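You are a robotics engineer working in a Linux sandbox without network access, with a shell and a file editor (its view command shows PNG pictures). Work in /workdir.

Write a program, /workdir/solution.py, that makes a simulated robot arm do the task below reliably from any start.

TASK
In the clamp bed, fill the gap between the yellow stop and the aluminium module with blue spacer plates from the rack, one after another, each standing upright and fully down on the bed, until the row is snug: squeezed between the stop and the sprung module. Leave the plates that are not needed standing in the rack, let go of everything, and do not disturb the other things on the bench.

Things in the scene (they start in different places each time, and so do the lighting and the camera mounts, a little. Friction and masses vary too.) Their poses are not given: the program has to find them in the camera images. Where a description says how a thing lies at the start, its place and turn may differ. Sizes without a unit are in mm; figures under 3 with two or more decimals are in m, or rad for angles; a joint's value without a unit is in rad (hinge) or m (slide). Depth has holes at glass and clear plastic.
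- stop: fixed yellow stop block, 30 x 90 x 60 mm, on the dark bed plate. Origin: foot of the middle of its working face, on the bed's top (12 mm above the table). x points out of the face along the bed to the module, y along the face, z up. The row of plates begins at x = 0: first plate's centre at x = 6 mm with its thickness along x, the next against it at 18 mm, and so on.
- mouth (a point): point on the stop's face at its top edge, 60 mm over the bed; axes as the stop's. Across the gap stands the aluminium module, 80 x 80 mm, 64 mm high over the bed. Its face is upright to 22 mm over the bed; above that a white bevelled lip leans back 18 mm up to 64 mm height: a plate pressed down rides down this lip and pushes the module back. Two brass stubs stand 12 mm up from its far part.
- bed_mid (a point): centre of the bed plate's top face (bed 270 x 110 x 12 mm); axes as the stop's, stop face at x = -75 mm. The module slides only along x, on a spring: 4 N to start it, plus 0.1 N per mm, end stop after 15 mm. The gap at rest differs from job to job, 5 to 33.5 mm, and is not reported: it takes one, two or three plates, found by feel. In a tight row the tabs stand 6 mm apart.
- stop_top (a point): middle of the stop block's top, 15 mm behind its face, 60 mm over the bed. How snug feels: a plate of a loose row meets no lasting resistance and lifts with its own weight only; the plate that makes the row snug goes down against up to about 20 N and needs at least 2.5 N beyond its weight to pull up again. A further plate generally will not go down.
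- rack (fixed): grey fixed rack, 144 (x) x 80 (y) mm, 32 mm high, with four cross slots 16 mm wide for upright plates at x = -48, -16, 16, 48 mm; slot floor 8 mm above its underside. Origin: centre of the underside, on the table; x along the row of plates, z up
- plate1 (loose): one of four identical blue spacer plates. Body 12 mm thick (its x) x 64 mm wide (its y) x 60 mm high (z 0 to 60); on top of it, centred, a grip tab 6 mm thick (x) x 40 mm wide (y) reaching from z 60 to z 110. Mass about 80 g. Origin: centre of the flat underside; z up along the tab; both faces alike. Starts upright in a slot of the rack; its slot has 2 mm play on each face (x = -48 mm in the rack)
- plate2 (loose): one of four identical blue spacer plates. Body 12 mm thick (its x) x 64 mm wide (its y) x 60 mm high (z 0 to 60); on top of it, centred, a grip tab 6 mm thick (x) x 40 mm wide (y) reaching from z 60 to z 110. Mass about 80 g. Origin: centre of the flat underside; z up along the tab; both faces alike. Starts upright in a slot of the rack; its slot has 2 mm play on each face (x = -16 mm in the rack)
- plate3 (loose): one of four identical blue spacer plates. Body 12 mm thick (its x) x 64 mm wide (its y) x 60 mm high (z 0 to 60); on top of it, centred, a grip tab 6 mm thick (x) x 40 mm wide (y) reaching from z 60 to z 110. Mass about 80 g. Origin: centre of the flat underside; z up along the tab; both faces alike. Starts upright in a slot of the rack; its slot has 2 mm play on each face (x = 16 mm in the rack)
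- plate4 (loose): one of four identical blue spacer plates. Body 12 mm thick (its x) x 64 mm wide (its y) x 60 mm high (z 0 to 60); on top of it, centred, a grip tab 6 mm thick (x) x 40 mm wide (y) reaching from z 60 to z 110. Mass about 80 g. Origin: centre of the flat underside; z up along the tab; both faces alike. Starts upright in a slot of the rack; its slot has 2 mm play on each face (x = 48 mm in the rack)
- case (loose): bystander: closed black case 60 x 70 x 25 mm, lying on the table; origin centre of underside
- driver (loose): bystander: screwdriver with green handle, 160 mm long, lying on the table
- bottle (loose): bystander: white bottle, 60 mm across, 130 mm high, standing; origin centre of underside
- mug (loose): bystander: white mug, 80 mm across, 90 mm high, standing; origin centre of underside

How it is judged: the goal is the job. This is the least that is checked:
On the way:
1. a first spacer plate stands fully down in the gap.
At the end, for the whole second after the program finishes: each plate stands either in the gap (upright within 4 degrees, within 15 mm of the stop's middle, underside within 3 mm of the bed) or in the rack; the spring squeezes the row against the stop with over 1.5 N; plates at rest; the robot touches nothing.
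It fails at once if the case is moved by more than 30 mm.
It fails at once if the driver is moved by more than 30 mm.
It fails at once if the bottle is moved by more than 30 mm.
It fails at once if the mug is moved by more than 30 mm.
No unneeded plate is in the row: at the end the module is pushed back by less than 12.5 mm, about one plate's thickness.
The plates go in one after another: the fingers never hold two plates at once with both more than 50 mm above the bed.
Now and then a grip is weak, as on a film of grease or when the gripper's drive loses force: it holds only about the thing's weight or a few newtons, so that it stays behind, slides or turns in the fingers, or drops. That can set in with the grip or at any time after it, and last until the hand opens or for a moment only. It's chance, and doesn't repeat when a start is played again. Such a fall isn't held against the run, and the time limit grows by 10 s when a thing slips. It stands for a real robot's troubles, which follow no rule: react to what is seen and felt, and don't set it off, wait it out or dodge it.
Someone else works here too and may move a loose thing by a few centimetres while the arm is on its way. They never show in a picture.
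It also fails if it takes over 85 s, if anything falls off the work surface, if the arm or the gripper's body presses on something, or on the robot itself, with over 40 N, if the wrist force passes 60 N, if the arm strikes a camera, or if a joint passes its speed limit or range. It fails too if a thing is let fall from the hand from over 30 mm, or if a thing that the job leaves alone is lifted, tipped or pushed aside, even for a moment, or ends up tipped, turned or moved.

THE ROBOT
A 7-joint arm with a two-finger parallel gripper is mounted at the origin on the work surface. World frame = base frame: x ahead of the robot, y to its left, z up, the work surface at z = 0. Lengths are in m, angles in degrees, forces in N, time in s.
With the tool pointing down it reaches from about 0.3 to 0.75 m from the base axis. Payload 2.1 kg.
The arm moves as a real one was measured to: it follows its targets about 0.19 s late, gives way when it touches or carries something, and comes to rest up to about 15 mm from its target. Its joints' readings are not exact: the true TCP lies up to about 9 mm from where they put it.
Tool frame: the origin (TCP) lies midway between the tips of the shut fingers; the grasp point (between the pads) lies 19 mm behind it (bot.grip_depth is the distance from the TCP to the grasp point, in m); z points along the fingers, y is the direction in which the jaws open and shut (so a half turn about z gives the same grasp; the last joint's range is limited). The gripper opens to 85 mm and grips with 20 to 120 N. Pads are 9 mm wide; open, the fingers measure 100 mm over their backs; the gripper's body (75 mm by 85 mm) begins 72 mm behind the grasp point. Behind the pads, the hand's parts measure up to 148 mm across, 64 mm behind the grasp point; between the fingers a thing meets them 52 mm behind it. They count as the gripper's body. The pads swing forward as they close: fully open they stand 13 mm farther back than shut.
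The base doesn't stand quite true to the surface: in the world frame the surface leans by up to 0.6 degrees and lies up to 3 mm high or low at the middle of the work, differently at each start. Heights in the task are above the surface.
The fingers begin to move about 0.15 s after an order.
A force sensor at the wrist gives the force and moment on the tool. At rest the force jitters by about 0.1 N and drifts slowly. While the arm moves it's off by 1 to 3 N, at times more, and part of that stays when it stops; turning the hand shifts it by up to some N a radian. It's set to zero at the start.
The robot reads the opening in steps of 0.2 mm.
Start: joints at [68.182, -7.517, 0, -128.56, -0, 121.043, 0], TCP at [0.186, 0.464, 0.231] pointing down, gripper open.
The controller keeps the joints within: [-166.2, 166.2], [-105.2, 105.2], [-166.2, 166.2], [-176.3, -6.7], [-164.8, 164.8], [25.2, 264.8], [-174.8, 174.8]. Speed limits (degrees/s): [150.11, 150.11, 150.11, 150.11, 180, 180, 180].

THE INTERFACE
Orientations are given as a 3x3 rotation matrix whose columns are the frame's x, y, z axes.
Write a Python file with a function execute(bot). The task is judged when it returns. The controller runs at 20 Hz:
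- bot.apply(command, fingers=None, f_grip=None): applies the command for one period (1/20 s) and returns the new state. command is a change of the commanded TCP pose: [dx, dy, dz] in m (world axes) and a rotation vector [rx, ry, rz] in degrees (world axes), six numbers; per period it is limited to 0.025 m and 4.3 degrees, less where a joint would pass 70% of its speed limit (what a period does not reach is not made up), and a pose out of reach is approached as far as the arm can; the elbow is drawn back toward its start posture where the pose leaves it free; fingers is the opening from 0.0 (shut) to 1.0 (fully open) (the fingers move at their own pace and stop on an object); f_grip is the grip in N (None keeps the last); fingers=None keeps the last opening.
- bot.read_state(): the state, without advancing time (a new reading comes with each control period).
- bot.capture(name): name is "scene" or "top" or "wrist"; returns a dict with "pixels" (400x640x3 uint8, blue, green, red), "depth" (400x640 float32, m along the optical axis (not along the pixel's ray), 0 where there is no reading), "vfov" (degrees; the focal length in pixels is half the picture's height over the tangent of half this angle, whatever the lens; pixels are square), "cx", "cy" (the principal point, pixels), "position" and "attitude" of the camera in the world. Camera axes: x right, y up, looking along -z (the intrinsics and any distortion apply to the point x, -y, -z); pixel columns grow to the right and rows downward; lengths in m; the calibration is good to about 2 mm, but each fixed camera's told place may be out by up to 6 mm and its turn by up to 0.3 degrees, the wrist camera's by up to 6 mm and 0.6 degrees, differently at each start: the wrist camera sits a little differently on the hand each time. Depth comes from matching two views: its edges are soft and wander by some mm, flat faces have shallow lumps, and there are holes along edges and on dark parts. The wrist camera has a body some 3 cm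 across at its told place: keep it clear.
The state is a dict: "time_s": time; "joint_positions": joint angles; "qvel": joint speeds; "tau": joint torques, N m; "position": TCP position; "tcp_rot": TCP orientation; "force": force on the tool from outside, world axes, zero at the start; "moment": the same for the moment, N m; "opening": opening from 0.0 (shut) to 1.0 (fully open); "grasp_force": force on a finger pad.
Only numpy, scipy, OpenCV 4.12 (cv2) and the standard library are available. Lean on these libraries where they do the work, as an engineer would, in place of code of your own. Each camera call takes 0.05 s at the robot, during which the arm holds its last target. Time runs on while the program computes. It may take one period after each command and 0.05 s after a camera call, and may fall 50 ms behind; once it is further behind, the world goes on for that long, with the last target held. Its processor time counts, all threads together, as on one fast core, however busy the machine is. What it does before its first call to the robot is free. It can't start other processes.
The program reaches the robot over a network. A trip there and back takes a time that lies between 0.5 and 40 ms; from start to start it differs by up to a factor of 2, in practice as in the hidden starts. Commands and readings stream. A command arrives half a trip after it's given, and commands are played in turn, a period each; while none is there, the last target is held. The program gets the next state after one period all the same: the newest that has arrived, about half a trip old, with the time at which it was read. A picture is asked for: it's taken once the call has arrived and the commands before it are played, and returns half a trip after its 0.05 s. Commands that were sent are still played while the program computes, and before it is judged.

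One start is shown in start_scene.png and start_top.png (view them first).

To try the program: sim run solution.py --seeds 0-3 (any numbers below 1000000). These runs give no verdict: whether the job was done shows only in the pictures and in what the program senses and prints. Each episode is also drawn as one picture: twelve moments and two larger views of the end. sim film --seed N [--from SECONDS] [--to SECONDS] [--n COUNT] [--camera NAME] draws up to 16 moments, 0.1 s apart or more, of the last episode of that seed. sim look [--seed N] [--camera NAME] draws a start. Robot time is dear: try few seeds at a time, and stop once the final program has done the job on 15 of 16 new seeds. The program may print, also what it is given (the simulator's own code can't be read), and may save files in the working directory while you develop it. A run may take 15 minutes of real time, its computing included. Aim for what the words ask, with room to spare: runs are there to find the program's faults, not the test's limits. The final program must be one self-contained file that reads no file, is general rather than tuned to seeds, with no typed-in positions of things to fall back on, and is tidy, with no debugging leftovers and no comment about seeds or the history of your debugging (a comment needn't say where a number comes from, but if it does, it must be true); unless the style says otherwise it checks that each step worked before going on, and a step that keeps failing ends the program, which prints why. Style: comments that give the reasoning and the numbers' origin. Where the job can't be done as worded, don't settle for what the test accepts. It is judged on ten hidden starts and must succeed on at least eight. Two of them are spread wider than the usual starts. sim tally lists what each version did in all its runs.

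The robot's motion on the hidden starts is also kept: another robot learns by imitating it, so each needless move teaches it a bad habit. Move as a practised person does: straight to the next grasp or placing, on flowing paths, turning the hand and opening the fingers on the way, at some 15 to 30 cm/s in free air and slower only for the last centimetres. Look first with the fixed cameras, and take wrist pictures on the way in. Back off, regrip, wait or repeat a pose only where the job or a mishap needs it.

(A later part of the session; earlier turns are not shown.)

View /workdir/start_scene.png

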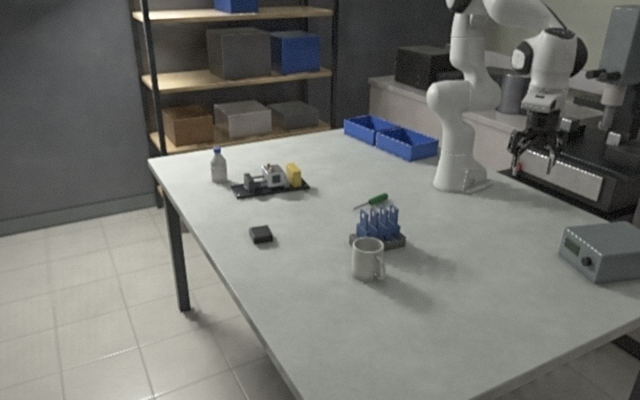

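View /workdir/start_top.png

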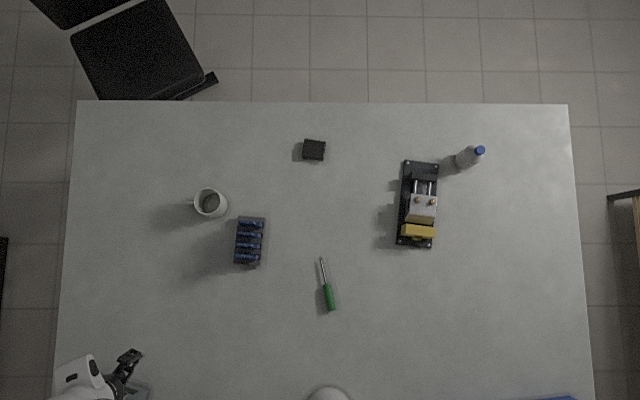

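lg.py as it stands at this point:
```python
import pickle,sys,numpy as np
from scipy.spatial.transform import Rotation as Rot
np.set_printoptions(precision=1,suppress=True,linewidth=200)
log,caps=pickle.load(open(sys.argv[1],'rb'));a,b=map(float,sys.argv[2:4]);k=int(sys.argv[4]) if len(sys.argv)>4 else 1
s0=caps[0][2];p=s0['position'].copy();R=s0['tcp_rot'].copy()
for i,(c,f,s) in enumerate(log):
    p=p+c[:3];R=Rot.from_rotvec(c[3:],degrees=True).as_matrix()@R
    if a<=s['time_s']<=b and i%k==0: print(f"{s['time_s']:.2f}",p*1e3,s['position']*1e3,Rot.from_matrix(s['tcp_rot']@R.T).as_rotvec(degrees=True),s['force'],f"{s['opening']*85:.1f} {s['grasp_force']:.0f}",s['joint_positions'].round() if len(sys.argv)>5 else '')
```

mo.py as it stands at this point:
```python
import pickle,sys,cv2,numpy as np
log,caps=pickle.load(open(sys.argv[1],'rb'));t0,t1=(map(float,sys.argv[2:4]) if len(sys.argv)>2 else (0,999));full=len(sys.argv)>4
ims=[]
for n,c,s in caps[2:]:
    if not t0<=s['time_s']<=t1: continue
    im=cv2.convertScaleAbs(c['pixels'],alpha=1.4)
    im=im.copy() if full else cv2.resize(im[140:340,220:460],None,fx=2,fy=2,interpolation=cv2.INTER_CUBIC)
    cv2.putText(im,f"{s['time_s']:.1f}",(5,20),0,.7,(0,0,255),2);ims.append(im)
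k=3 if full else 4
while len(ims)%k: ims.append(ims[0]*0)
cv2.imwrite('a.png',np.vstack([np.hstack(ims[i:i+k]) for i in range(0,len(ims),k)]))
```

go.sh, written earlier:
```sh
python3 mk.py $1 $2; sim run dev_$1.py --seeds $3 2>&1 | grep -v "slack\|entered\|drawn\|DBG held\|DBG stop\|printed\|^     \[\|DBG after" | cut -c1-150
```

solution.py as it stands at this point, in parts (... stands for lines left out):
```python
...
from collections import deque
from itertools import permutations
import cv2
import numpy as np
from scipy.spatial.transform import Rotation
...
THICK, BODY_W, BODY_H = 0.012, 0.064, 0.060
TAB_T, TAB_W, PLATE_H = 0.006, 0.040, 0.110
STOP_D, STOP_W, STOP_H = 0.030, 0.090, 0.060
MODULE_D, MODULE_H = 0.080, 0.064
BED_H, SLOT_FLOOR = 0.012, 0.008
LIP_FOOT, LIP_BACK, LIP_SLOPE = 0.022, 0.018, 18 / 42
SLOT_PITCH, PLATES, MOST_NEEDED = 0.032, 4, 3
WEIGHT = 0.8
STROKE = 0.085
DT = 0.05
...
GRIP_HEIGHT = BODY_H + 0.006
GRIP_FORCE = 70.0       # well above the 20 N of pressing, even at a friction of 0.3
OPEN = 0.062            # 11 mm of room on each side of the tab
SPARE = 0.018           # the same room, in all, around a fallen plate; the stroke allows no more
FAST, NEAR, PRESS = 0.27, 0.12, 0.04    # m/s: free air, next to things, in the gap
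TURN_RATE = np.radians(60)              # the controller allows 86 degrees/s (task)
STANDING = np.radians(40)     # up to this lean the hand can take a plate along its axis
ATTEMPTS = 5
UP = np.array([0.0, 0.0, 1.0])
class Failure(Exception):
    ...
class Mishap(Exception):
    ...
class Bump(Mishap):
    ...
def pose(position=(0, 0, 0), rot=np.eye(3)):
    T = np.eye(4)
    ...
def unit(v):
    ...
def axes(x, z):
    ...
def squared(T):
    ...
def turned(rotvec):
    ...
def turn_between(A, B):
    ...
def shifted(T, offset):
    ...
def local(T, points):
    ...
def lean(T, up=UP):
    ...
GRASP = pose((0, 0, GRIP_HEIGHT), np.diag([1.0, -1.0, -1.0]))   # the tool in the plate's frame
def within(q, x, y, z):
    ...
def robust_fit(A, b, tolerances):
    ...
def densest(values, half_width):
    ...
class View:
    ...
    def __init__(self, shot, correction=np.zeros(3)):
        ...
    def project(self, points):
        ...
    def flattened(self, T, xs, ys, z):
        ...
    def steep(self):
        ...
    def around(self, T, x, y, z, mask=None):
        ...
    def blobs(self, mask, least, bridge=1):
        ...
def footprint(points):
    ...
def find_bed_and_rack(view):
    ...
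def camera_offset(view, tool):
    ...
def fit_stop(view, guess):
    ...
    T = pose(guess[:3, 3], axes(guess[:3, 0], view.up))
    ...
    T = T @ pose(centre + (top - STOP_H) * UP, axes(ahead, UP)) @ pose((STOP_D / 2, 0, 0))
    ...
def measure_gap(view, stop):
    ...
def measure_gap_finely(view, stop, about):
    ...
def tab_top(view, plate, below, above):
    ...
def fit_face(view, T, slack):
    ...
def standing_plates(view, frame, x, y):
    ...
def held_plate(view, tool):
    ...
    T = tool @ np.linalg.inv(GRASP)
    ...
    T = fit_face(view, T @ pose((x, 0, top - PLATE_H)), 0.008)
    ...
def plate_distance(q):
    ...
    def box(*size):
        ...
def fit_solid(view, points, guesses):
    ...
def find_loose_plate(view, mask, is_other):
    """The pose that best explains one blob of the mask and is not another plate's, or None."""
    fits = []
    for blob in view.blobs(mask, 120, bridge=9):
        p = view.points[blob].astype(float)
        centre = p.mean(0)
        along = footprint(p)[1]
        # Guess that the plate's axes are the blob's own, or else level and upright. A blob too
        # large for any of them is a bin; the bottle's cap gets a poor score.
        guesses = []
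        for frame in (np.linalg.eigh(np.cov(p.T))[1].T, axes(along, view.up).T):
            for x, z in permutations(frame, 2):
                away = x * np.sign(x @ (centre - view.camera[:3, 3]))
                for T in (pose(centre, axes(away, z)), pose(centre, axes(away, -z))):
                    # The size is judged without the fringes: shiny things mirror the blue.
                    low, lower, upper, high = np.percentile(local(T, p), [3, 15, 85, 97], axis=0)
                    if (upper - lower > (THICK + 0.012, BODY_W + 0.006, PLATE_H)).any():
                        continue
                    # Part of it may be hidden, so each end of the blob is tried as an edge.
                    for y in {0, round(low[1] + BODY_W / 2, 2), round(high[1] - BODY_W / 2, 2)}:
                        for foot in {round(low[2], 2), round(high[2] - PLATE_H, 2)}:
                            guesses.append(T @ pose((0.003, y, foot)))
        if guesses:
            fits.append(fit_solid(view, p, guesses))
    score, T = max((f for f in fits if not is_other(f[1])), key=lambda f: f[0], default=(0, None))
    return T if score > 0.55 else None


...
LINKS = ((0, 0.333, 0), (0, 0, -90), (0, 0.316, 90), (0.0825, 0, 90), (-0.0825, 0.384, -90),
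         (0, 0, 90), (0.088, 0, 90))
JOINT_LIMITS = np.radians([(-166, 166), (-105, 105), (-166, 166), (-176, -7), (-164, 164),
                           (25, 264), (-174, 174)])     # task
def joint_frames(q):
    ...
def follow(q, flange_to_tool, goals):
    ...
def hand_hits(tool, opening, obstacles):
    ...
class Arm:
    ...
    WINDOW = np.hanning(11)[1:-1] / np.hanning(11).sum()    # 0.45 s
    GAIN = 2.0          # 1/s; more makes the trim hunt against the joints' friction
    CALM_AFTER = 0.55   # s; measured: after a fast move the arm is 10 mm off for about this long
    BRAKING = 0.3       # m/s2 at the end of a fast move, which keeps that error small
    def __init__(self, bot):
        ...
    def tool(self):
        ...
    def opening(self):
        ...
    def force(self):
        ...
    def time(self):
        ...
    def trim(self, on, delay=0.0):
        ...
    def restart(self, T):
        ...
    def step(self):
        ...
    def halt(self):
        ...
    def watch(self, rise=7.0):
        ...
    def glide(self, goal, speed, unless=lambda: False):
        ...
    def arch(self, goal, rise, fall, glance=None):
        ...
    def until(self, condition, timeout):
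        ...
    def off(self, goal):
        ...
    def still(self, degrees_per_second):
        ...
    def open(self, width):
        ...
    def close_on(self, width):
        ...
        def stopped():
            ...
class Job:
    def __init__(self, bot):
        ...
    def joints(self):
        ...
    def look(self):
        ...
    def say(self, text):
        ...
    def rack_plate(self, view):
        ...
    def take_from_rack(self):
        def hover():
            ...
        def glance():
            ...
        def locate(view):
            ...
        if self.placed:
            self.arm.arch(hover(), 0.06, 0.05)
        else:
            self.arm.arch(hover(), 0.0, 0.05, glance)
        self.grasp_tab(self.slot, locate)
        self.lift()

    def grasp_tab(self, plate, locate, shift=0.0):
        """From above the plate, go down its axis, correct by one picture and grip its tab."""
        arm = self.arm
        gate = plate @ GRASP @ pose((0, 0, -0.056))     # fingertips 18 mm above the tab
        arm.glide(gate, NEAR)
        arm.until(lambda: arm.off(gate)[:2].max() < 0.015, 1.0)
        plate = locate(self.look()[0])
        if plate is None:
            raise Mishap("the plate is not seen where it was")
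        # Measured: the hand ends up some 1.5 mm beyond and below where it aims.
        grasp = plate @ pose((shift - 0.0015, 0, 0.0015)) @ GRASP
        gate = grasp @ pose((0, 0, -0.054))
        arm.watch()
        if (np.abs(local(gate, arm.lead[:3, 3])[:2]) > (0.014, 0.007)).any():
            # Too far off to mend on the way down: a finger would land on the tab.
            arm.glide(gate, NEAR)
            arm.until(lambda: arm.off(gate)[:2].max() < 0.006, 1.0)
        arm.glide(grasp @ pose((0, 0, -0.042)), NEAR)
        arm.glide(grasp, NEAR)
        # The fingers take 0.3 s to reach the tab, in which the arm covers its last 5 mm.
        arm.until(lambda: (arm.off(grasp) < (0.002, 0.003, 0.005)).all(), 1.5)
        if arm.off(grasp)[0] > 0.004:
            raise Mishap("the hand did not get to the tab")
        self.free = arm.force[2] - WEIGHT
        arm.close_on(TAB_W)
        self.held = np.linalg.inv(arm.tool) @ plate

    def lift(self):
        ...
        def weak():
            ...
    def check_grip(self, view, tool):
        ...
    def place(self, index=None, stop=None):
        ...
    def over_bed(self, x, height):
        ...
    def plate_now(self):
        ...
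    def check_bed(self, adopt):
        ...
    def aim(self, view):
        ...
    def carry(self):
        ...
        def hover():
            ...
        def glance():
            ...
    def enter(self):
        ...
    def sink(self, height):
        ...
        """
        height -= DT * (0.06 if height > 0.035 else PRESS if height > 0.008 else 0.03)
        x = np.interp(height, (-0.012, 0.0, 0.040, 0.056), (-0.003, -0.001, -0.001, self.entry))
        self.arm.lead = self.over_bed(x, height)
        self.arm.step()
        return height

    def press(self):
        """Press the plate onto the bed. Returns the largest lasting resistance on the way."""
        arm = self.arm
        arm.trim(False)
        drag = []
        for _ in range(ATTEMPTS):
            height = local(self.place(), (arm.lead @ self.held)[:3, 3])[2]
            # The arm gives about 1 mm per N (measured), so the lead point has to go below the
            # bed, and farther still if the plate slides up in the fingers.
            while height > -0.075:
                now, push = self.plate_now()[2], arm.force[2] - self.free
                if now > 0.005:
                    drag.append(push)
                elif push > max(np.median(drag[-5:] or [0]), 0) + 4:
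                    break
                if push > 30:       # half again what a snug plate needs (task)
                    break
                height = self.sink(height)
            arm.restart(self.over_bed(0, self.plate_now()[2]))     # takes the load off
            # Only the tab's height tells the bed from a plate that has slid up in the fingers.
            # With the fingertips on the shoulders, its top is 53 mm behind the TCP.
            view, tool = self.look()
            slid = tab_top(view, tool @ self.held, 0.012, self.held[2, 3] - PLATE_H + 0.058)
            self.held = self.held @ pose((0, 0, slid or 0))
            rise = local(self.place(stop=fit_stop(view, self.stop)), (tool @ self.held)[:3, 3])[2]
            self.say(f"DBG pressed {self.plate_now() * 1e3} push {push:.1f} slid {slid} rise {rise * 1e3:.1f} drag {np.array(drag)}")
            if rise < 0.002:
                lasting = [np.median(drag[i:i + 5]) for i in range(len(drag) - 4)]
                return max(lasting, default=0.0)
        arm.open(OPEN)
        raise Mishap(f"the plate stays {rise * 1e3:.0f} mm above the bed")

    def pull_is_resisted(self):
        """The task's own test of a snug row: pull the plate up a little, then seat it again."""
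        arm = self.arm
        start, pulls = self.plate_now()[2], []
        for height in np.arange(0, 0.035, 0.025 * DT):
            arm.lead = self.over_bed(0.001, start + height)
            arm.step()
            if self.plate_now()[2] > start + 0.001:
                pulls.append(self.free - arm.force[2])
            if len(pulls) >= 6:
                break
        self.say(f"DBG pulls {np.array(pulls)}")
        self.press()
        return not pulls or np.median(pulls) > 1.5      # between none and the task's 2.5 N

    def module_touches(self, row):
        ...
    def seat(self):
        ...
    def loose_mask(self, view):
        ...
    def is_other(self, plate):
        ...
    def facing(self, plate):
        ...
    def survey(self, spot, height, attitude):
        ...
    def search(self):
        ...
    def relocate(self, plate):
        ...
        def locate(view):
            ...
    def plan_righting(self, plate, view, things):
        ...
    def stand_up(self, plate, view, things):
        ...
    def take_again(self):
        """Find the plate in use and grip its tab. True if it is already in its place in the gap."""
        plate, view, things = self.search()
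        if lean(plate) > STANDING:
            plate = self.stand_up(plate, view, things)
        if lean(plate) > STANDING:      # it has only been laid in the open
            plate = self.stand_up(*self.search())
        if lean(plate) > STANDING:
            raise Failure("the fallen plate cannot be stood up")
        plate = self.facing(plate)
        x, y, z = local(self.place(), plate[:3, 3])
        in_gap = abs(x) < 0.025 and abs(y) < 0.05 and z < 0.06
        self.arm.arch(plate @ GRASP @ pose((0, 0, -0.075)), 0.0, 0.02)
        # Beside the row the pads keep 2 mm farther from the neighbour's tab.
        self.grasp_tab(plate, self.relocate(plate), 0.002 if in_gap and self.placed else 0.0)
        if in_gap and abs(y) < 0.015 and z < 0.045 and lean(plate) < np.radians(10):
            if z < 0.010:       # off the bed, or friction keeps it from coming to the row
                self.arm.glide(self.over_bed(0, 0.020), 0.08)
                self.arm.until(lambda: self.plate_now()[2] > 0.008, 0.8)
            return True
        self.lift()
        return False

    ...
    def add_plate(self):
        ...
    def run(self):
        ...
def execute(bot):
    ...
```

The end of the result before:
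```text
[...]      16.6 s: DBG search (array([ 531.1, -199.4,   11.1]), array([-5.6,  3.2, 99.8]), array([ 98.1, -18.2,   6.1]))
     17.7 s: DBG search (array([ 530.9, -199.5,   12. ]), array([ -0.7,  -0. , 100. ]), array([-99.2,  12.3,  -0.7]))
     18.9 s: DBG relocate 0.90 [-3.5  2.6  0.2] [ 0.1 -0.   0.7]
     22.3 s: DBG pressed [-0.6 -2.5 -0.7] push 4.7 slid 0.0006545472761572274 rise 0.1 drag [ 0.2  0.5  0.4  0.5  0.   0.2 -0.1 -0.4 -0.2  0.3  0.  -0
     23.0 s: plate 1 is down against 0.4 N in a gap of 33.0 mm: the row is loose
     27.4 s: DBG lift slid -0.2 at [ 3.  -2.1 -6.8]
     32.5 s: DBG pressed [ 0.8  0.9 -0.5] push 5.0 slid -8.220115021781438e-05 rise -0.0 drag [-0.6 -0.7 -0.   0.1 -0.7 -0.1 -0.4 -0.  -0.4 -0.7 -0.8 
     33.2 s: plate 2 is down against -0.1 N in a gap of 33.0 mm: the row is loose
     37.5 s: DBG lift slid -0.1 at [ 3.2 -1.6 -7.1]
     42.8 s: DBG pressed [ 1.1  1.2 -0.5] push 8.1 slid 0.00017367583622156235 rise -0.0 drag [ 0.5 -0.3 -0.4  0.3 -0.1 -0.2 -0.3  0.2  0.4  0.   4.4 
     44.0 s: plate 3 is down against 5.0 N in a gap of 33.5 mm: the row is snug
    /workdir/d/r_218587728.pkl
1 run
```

```bash
cd /workdir; python3 lg.py d/r_218587728.pkl 7.8 10 3;echo; python3 lg.py d/r_218587728.pkl 11.8 14 3; python3 mo.py d/r_218587728.pkl 9.9 19 full
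```

View /workdir/a.png

```text
7.83 [ 526.2 -193.1  121.8] [ 526.3 -195.4  133.2] [-0.8  1.3 -0.6] [ 3.1 -1.5 -1.1] 38.0 70 
7.98 [ 525.1 -192.8  113.8] [ 523.9 -194.7  123.7] [-0.7  1.2 -0.6] [ 3.4 -1.2 -1.1] 38.0 70 
8.13 [ 525.1 -192.8  107.5] [ 522.2 -194.1  115.4] [-0.7  1.2 -0.5] [ 3.5 -1.1 -0.1] 42.0 0 
8.28 [ 525.2 -192.8  101.5] [ 522.5 -193.9  110. ] [-0.7  1.  -0.5] [ 0.7  0.  22.1] 37.6 34 
8.43 [ 525.2 -192.8   95.5] [ 525.7 -194.5  110.5] [-0.8  0.4 -0.6] [ 3.5 -1.2  6.4] 35.5 72 
8.58 [ 525.2 -192.8   89.6] [ 526.9 -194.7  110.5] [-0.8  0.1 -0.6] [ 2.8 -0.7  9.6] 35.5 72 
8.73 [ 525.3 -192.8   84.5] [ 528.3 -194.9  110.4] [-0.8 -0.2 -0.6] [ 2.4 -1.  12.3] 35.5 72 
8.88 [ 525.1 -192.7   80. ] [ 529.7 -195.2  110.4] [-0.8 -0.5 -0.6] [ 1.6 -0.7 15.5] 35.5 73 
9.03 [ 524.5 -192.6   75.5] [ 531.1 -195.4  110.3] [-0.8 -0.8 -0.6] [ 1.4 -1.  17.5] 35.5 73 
9.18 [ 523.9 -192.5   71. ] [ 532.6 -195.6  110.2] [-0.8 -1.2 -0.6] [ 1.5 -0.6 20. ] 35.5 73 
9.33 [ 523.5 -192.4   66.5] [ 534.2 -195.9  110.1] [-0.9 -1.5 -0.6] [ 1.9 -0.4 22.4] 35.5 73 
9.48 [ 523.5 -192.4   62. ] [ 536.2 -196.2  109.9] [-1.  -1.9 -0.6] [ 1.4 -0.7 24.3] 35.5 73 
9.63 [ 523.5 -192.4   57.5] [ 538.6 -196.5  109.6] [-1.1 -2.4 -0.6] [ 2.3 -1.  26.4] 35.5 74 
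9.78 [ 523.5 -192.4   53. ] [ 541.8 -197.   109.1] [-1.2 -2.9 -0.5] [ 3.8 -1.1 28.3] 35.5 74 
9.93 [ 523.6 -192.4   48.5] [ 545.3 -197.5  108.4] [-1.4 -3.5 -0.5] [ 4.3 -0.5 29.2] 35.5 75 

11.94 [ 532.5 -194.   183.3] [ 538.8 -190.1  198.5] [ 0.8 -0.9 -0.3] [ 3.4 -1.3  0.6] 61.9 0 
12.09 [ 529.4 -194.9  161.9] [ 534.8 -190.5  190.3] [ 0.9  0.  -1. ] [ 4.1 -0.8  1.2] 61.9 0 
12.31 [ 529.4 -195.4  142.4] [ 529.3 -191.3  164.4] [ 0.8  0.1 -1.1] [ 2.9 -0.6 -0.1] 61.9 0 
12.46 [ 531.7 -196.   123.6] [ 527.7 -191.3  148.2] [ 0.6 -0.9 -0.4] [ 3.1 -1.2  0.2] 61.9 0 
12.61 [ 532.7 -197.3  105.1] [ 526.4 -190.8  130.7] [ 0.9 -0.9 -0.1] [ 3.  -0.9  0.1] 61.9 0 
12.76 [ 533.  -199.1   88.8] [ 525.4 -191.3  111.3] [ 1.3 -0.2  0.1] [ 4.5 -0.8  0. ] 61.9 0 
12.91 [ 533.8 -200.6   81.7] [ 525.9 -193.3   93.2] [1.3 0.1 0.5] [ 3.7 -1.3 -1.3] 61.9 0 
13.06 [ 534.8 -201.5   82.2] [ 526.  -195.    81.1] [1.3 0.3 0.6] [ 3.5 -1.1 -0.7] 61.9 0 
13.21 [ 535.7 -202.1   83.6] [ 527.4 -196.2   78.7] [1.1 0.4 0.7] [ 3.4 -1.2 -1.2] 61.9 0 
13.36 [ 535.9 -202.2   83.9] [ 530.3 -197.5   81. ] [0.9 0.1 0.5] [ 3.5 -1.1  0. ] 61.9 0 
13.51 [ 535.9 -202.2   83.9] [ 531.9 -198.    82.2] [ 0.8 -0.   0.5] [ 3.5 -1.5 -0. ] 42.4 0 
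13.66 [ 535.9 -202.2   83.9] [ 532.  -198.    82.3] [ 0.8 -0.   0.4] [ 3.6 -1.3 -0.1] 20.1 0 
13.81 [ 535.9 -202.2   83.9] [ 532.  -198.2   82.3] [ 0.8 -0.   0.4] [ 3.8 -1.6 -0.2] 0.2 0 
13.96 [ 535.9 -202.2   86. ] [ 532.  -198.2   82.3] [ 0.8 -0.   0.4] [ 3.6 -1.3 -0.2] 0.0 0
```

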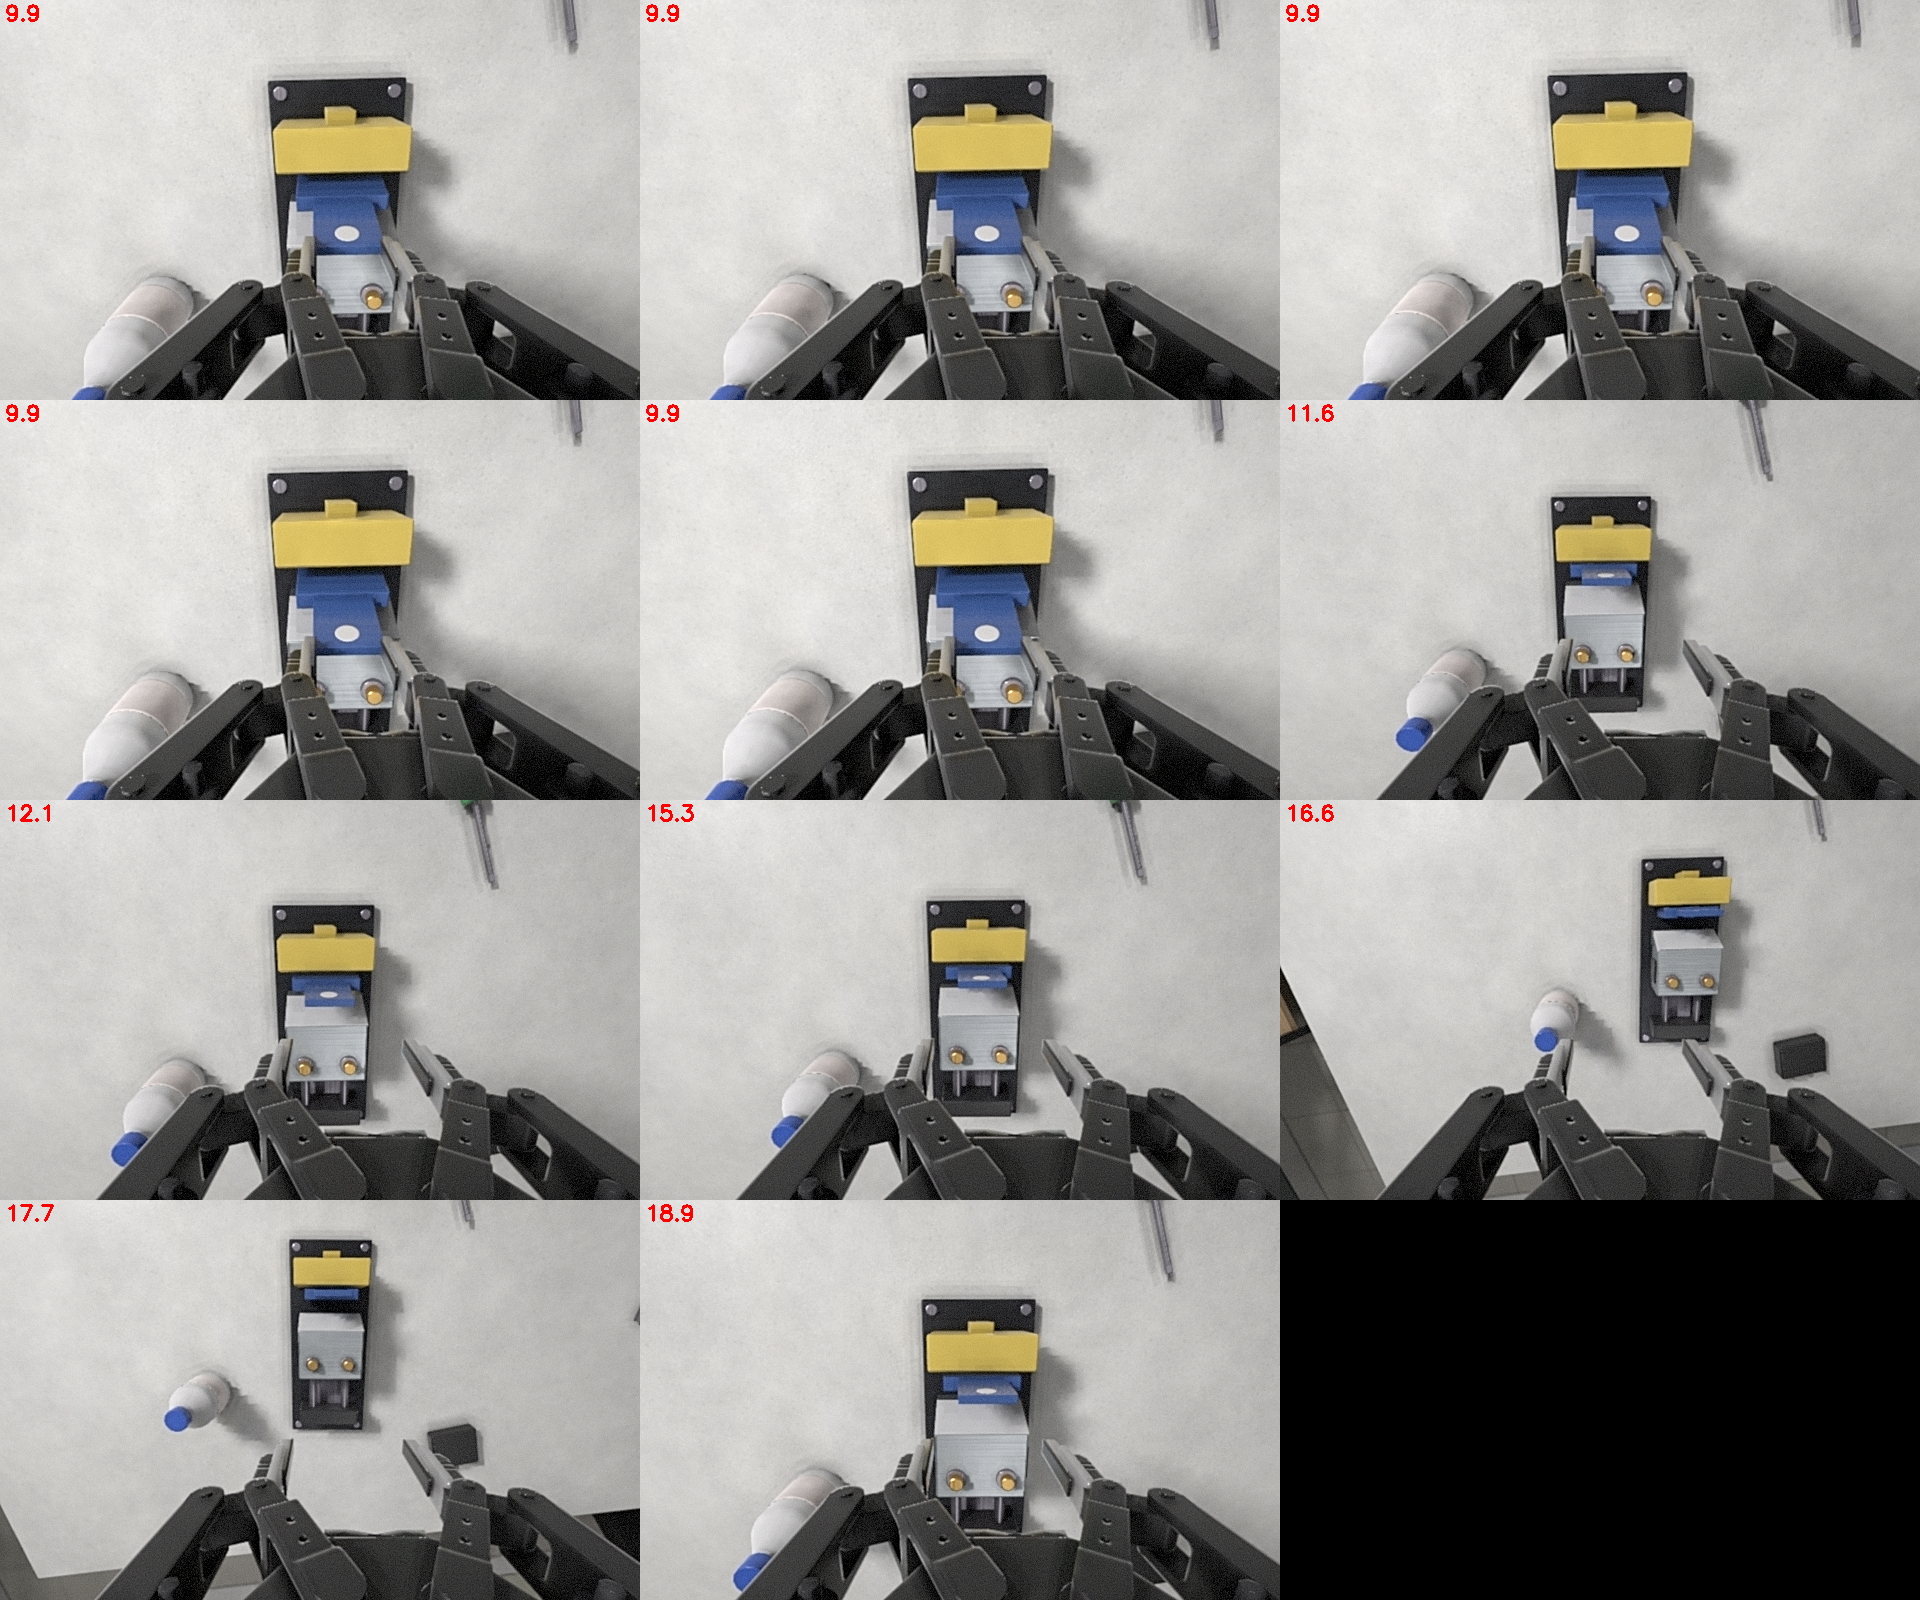

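```bash
cd /workdir; python3 - <<'E'
s=open('solution.py').read()
def rep(a,b):
    global s
    assert s.count(a)==1,a
    s=s.replace(a,b)
def between(a,b,new):
    global s
    i=s.index(a);j=s.index(b,i);s=s[:i]+new+s[j:]
between("    def press(self)","    def pull_is_resisted",'''    def press(self):
        """Press the plate onto the bed. Returns the largest lasting resistance on the way."""
        arm = self.arm
        arm.trim(False)
        drag = []
        # Snug plates took 5 to 7 N (measured). Before going on to the task's 20 N and beyond,
        # look: a plate that has slid down in the fingers is on the bed already.
        for limit in (11, 22, 28):
            height = local(self.place(), (arm.lead @ self.held)[:3, 3])[2]
            # The arm gives about 1 mm per N (measured), so the lead point has to go below the
            # bed, and farther still if the plate slides up in the fingers.
            while height > -0.075:
                height = self.sink(height)
                push = arm.force[2] - self.free
                if self.plate_now()[2] > 0.005:
                    drag.append(push)
                    if np.median(drag[-3:]) > limit:
                        break
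                elif push > min(max(np.median(drag[-5:] or [0]), 0) + 4, 28):
                    self.unload()
                    break
            # Only the tab's height tells the bed from a plate that has slid in the fingers.
            # With the fingertips on the shoulders, its top is 53 mm behind the TCP.
            view, tool = self.look()
            slid = tab_top(view, tool @ self.held, 0.045, self.held[2, 3] - PLATE_H + 0.058)
            self.held = self.held @ pose((0, 0, slid or 0))
            rise = local(self.place(stop=fit_stop(view, self.stop)), (tool @ self.held)[:3, 3])[2]
            self.say(f"DBG pressed {self.plate_now() * 1e3} push {push:.1f} slid {slid} rise {rise * 1e3:.1f} drag {np.array(drag)}")
            if rise < 0.002:
                self.unload()
                return max((np.median(drag[i:i + 5]) for i in range(len(drag) - 4)), default=0.0)
            if slid is None:
                break
        self.unload()
        arm.open(OPEN)
        raise Mishap("the plate does not go fully down")

    def unload(self):
        """Take the load off, so that the hand does not spring forward when it opens."""
        self.arm.restart(self.over_bed(0, self.plate_now()[2]))

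''')
rep("def grasp_tab(self, plate, locate, shift=0.0):","def grasp_tab(self, plate, locate, shift=0.0, at_rest=False):")
rep("arm.until(lambda: arm.off(gate)[:2].max() < 0.015, 1.0)","arm.until(lambda: arm.off(gate)[:2].max() < 0.015 and (arm.still(3) or not at_rest), 1.2)")
rep('''        # Beside the row the pads keep 2 mm farther from the neighbour's tab.
        self.grasp_tab(plate, self.relocate(plate), 0.002 if in_gap and self.placed else 0.0)
''','''        # Beside the row the pads keep 2 mm farther from the neighbour's tab. The hand comes
        # from any side here, so the picture waits until it has stopped.
        self.grasp_tab(plate, self.relocate(plate), 0.002 if in_gap and self.placed else 0.0, True)
''')
rep('''        along = footprint(p)[1]
''','''        _, along, length, width = footprint(p)
        if length < 0.036 and width > 0.014 and np.median(view.height[blob]) > 0.11:
            continue        # the bottle's cap
''')
rep("large for any of them is a bin; the bottle's cap gets a poor score.","large for any of them is a bin.")
open('solution.py','w').write(s)
E
sed -i "s/    r.f=f$/    r.f=f;r.top=max(r.top,s['position'][2]-r.p[2]) if r.k else 0/" h.py
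sh go.sh gap 1 5; sh go.sh mouth 2 10;  sh go.sh mid 2 8; sh go.sh late 2 9
```

```text
seed 5: ran (34.29 s)
  peaks (forces smoothed over 0.04 s; joint_speed as a share of its limit): {'wrist_N': 13.08, 'joint_speed': 0.2}
      4.0 s: DBG lift slid 0.1 at [ 1.5 -1.3 -4.7]
    INJECT 7.8833
      8.7 s: DBG pressed [ 7.4  0.7 -0.7] push 12.0 slid -0.032317830086730934 rise -0.0 drag [-0.4 -0.3 -0.5  0.6  0.7  0.6  0.4 23.   1.1  5.   7.3 
      9.8 s: DBG pulls [ 0.3 -0.3 -0.4 -0.2  0.1 -0. ]
     10.9 s: DBG pressed [1.  7.9 0. ] push 11.2 slid 3.522561240608402e-05 rise 0.7 drag [ 0.3  0.2 -0.   0.4  0.5  0.4  0.4 -0.  -0.4 -0.3  0.3  0.1
     11.6 s: plate 1 is down against 10.4 N in a gap of 33.0 mm: the row is loose
     16.0 s: DBG lift slid -0.2 at [ 2.8 -2.1 -6.9]
     21.1 s: DBG pressed [ 0.7  0.8 -0.6] push 6.2 slid -7.51511201891597e-05 rise -0.1 drag [-0.2  0.1  0.3  0.8  0.8  0.4  0.3  0.3 -0.   0.2  0.4  
     21.9 s: plate 2 is down against 0.7 N in a gap of 32.8 mm: the row is loose
     26.2 s: DBG lift slid -0.1 at [ 3.5 -1.8 -7. ]
     31.8 s: DBG pressed [ 0.9  1.5 -0.6] push 10.5 slid 0.00014118677429221516 rise 0.0 drag [-0.2  0.1 -0.2  0.6  0.6  0.5  0.5  2.1  4.4  5.   4.9 
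     32.9 s: plate 3 is down against 5.4 N in a gap of 33.3 mm: the row is snug
    /workdir/d/r_218747484.pkl
1 run
seed 10: ran (44.35 s)
  peaks (forces smoothed over 0.04 s; joint_speed as a share of its limit): {'wrist_N': 10.21, 'joint_speed': 0.27}
      5.5 s: DBG lift slid -0.0 at [ 4.6  1.8 -6.4]
     10.3 s: DBG pressed [-0.4 -1.   0. ] push 18.3 slid 0.00020061164505962015 rise 0.0 drag [-0.1 -0.5 -0.7 -1.  -0.3  0.1 -0.6  0.  -0.5  0.2 -0.2 
     11.0 s: plate 1 is down against 0.3 N in a gap of 31.5 mm: the row is loose
     15.0 s: DBG lift slid 0.1 at [ 3.5  1.3 -7.2]
    INJECT 18.0083
     18.5 s: the plate left the fingers
     19.8 s: DBG search (array([571.4, 145.9,  16.4]), array([ -0.2,   0.3, 100. ]), array([ 98.5, -17.4,   0.3]))
     20.8 s: DBG relocate 0.91 [-0.6  2.6 -0. ] [-0.  -0.  -0.4]
     23.8 s: DBG pressed [-0.4 -0.3  0.1] push 16.2 slid 0.0009851285834317353 rise 0.1 drag [2.6 2.2 2.6 2.4 2.3 2.5 2.3 2.5 2.6 2.5 2.2 2.2 2.7 2.4 
     25.0 s: DBG pulls [-2.  -2.2 -2.2 -1.8 -1.7 -1.7]
     26.1 s: DBG pressed [-0.4 -0.6  0.1] push 25.1 slid 2.5259766427379593e-05 rise 0.1 drag [1.8 1.4 1.2 1.  1.6 1.4 1.7 2.  2.2 2.3 2.6 2.3 2.3 2.3
     26.8 s: the plate does not stand in its place
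     27.8 s: DBG search (array([574.8, 151. ,  16.5]), array([ -0.2,   0.4, 100. ]), array([ 97.8, -21. ,   0.3]))
     28.9 s: DBG relocate 0.90 [-2.8  1.8  0.1] [ 0.  -0.   0.6]
     32.3 s: DBG pressed [-1.1  1.4  0.2] push 16.0 slid 0.006957332174092473 rise 0.1 drag [0.5 0.9 0.6 0.7 0.7 0.8 0.8 0.7 1.1 0.8 0.8 0.6 0.8 0.2 1
     33.0 s: plate 2 is down against 0.8 N in a gap of 31.5 mm: the row is loose
     37.0 s: DBG lift slid -0.1 at [ 4.1  1.2 -7.6]
     41.8 s: DBG pressed [-0.8 -0.3  0.1] push 8.7 slid 0.00020499711687430033 rise -0.0 drag [0.6 0.8 0.6 0.2 0.6 0.8 1.6 4.8 5.3 5.4 5.4 5.3 5.9 6.1
     43.0 s: plate 3 is down against 5.9 N in a gap of 31.7 mm: the row is snug
    /workdir/d/r_218895917.pkl
1 run
seed 8: ran (39.44 s, 0.07 s of it while the program computed)
  peaks (forces smoothed over 0.04 s; joint_speed as a share of its limit): {'wrist_N': 10.39, 'joint_speed': 0.52}
      5.3 s: DBG lift slid -0.5 at [ 4.4 -0.4 -5.9]
      9.4 s: DBG pressed [ 0.6 -0.3 -0.6] push 4.4 slid 2.0161660593098762e-05 rise -0.2 drag [-0.2  0.4 -0.3  0.6 -0.5 -0.  -0.6 -0.1  0.2  0.7  0.1 
     10.2 s: plate 1 is down against 0.1 N in a gap of 18.2 mm: the row is loose
     13.6 s: DBG lift slid -0.0 at [ 3.3 -0.5 -7.2]
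    INJECT 14.6417
     15.2 s: the plate left the fingers
     16.3 s: DBG search (array([616.4,  51.6,   9.1]), array([ 24. , -97.1,  -0. ]), array([   0.7,    0.2, -100. ]))
     17.6 s: DBG search (array([615.3,  49.7,   8.9]), array([ 25.1, -96.8,   0.3]), array([   0.7,   -0.2, -100. ]))
     17.6 s: DBG plan [[ 0.5  0.   0.8  0. ]
     20.3 s: DBG relocate 0.92 [ 3.8 -4.9  2.8] [-0.5 -0.5 -0.9]
     22.2 s: DBG at lying [-1.5  0.7 -0.8]
     26.6 s: DBG set down [0.9 0.5 1.4] [-0.8 -0.1 -0.1]
     30.1 s: DBG relocate 0.96 [6.  3.9 1. ] [-0.2 -0.2  0. ]
     32.0 s: DBG lift slid -0.9 at [ 1.7 -5.1 -4.1]
     36.9 s: DBG pressed [-0.1 -0.9 -0.1] push 16.1 slid 0.00010304283022710692 rise 0.3 drag [-0.1 -0.6  0.1 -0.3  0.2  4.4  4.5  4.9  5.   5.4  5.6 
     38.1 s: plate 2 is down against 6.3 N in a gap of 18.2 mm: the row is snug
    /workdir/d/r_218999619.pkl
1 run
seed 9: ran (25.32 s)
  peaks (forces smoothed over 0.04 s; joint_speed as a share of its limit): {'wrist_N': 9.65, 'joint_speed': 0.17}
      4.0 s: DBG lift slid -0.2 at [ 1.9 -0.4 -5.9]
      9.1 s: DBG pressed [ 2.9  4.1 -0.1] push 4.8 slid 0.00010647487597031935 rise 0.4 drag [ 0.2 -0.5 -1.2 -0.6 -0.1 -0.2  0.3  0.2  0.2  0.1  0.1  
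      9.8 s: plate 1 is down against 0.2 N in a gap of 17.5 mm: the row is loose
     14.1 s: DBG lift slid 0.1 at [ 1.4  1.  -6.6]
    INJECT 16.675
     17.2 s: the plate left the fingers
     18.3 s: DBG search (array([ 601.9, -243.4,   52.3]), array([ 9.1,  2.4, 99.6]), array([97.3, 21. , -9.4]))
     19.7 s: DBG relocate 0.88 [ 0.6  0.3 -0.2] [-1.  -0.5 -0.3]
     22.8 s: DBG pressed [ 0.4 -6.4 -0. ] push 10.7 slid -0.0001286621803743282 rise 0.6 drag [ 1.3  1.8  1.6  2.6  3.7  4.4  4.6  4.8  4.5  5.   5.1 
     24.0 s: plate 2 is down against 7.3 N in a gap of 17.3 mm: the row is snug
    /workdir/d/r_219084170.pkl
1 run
```

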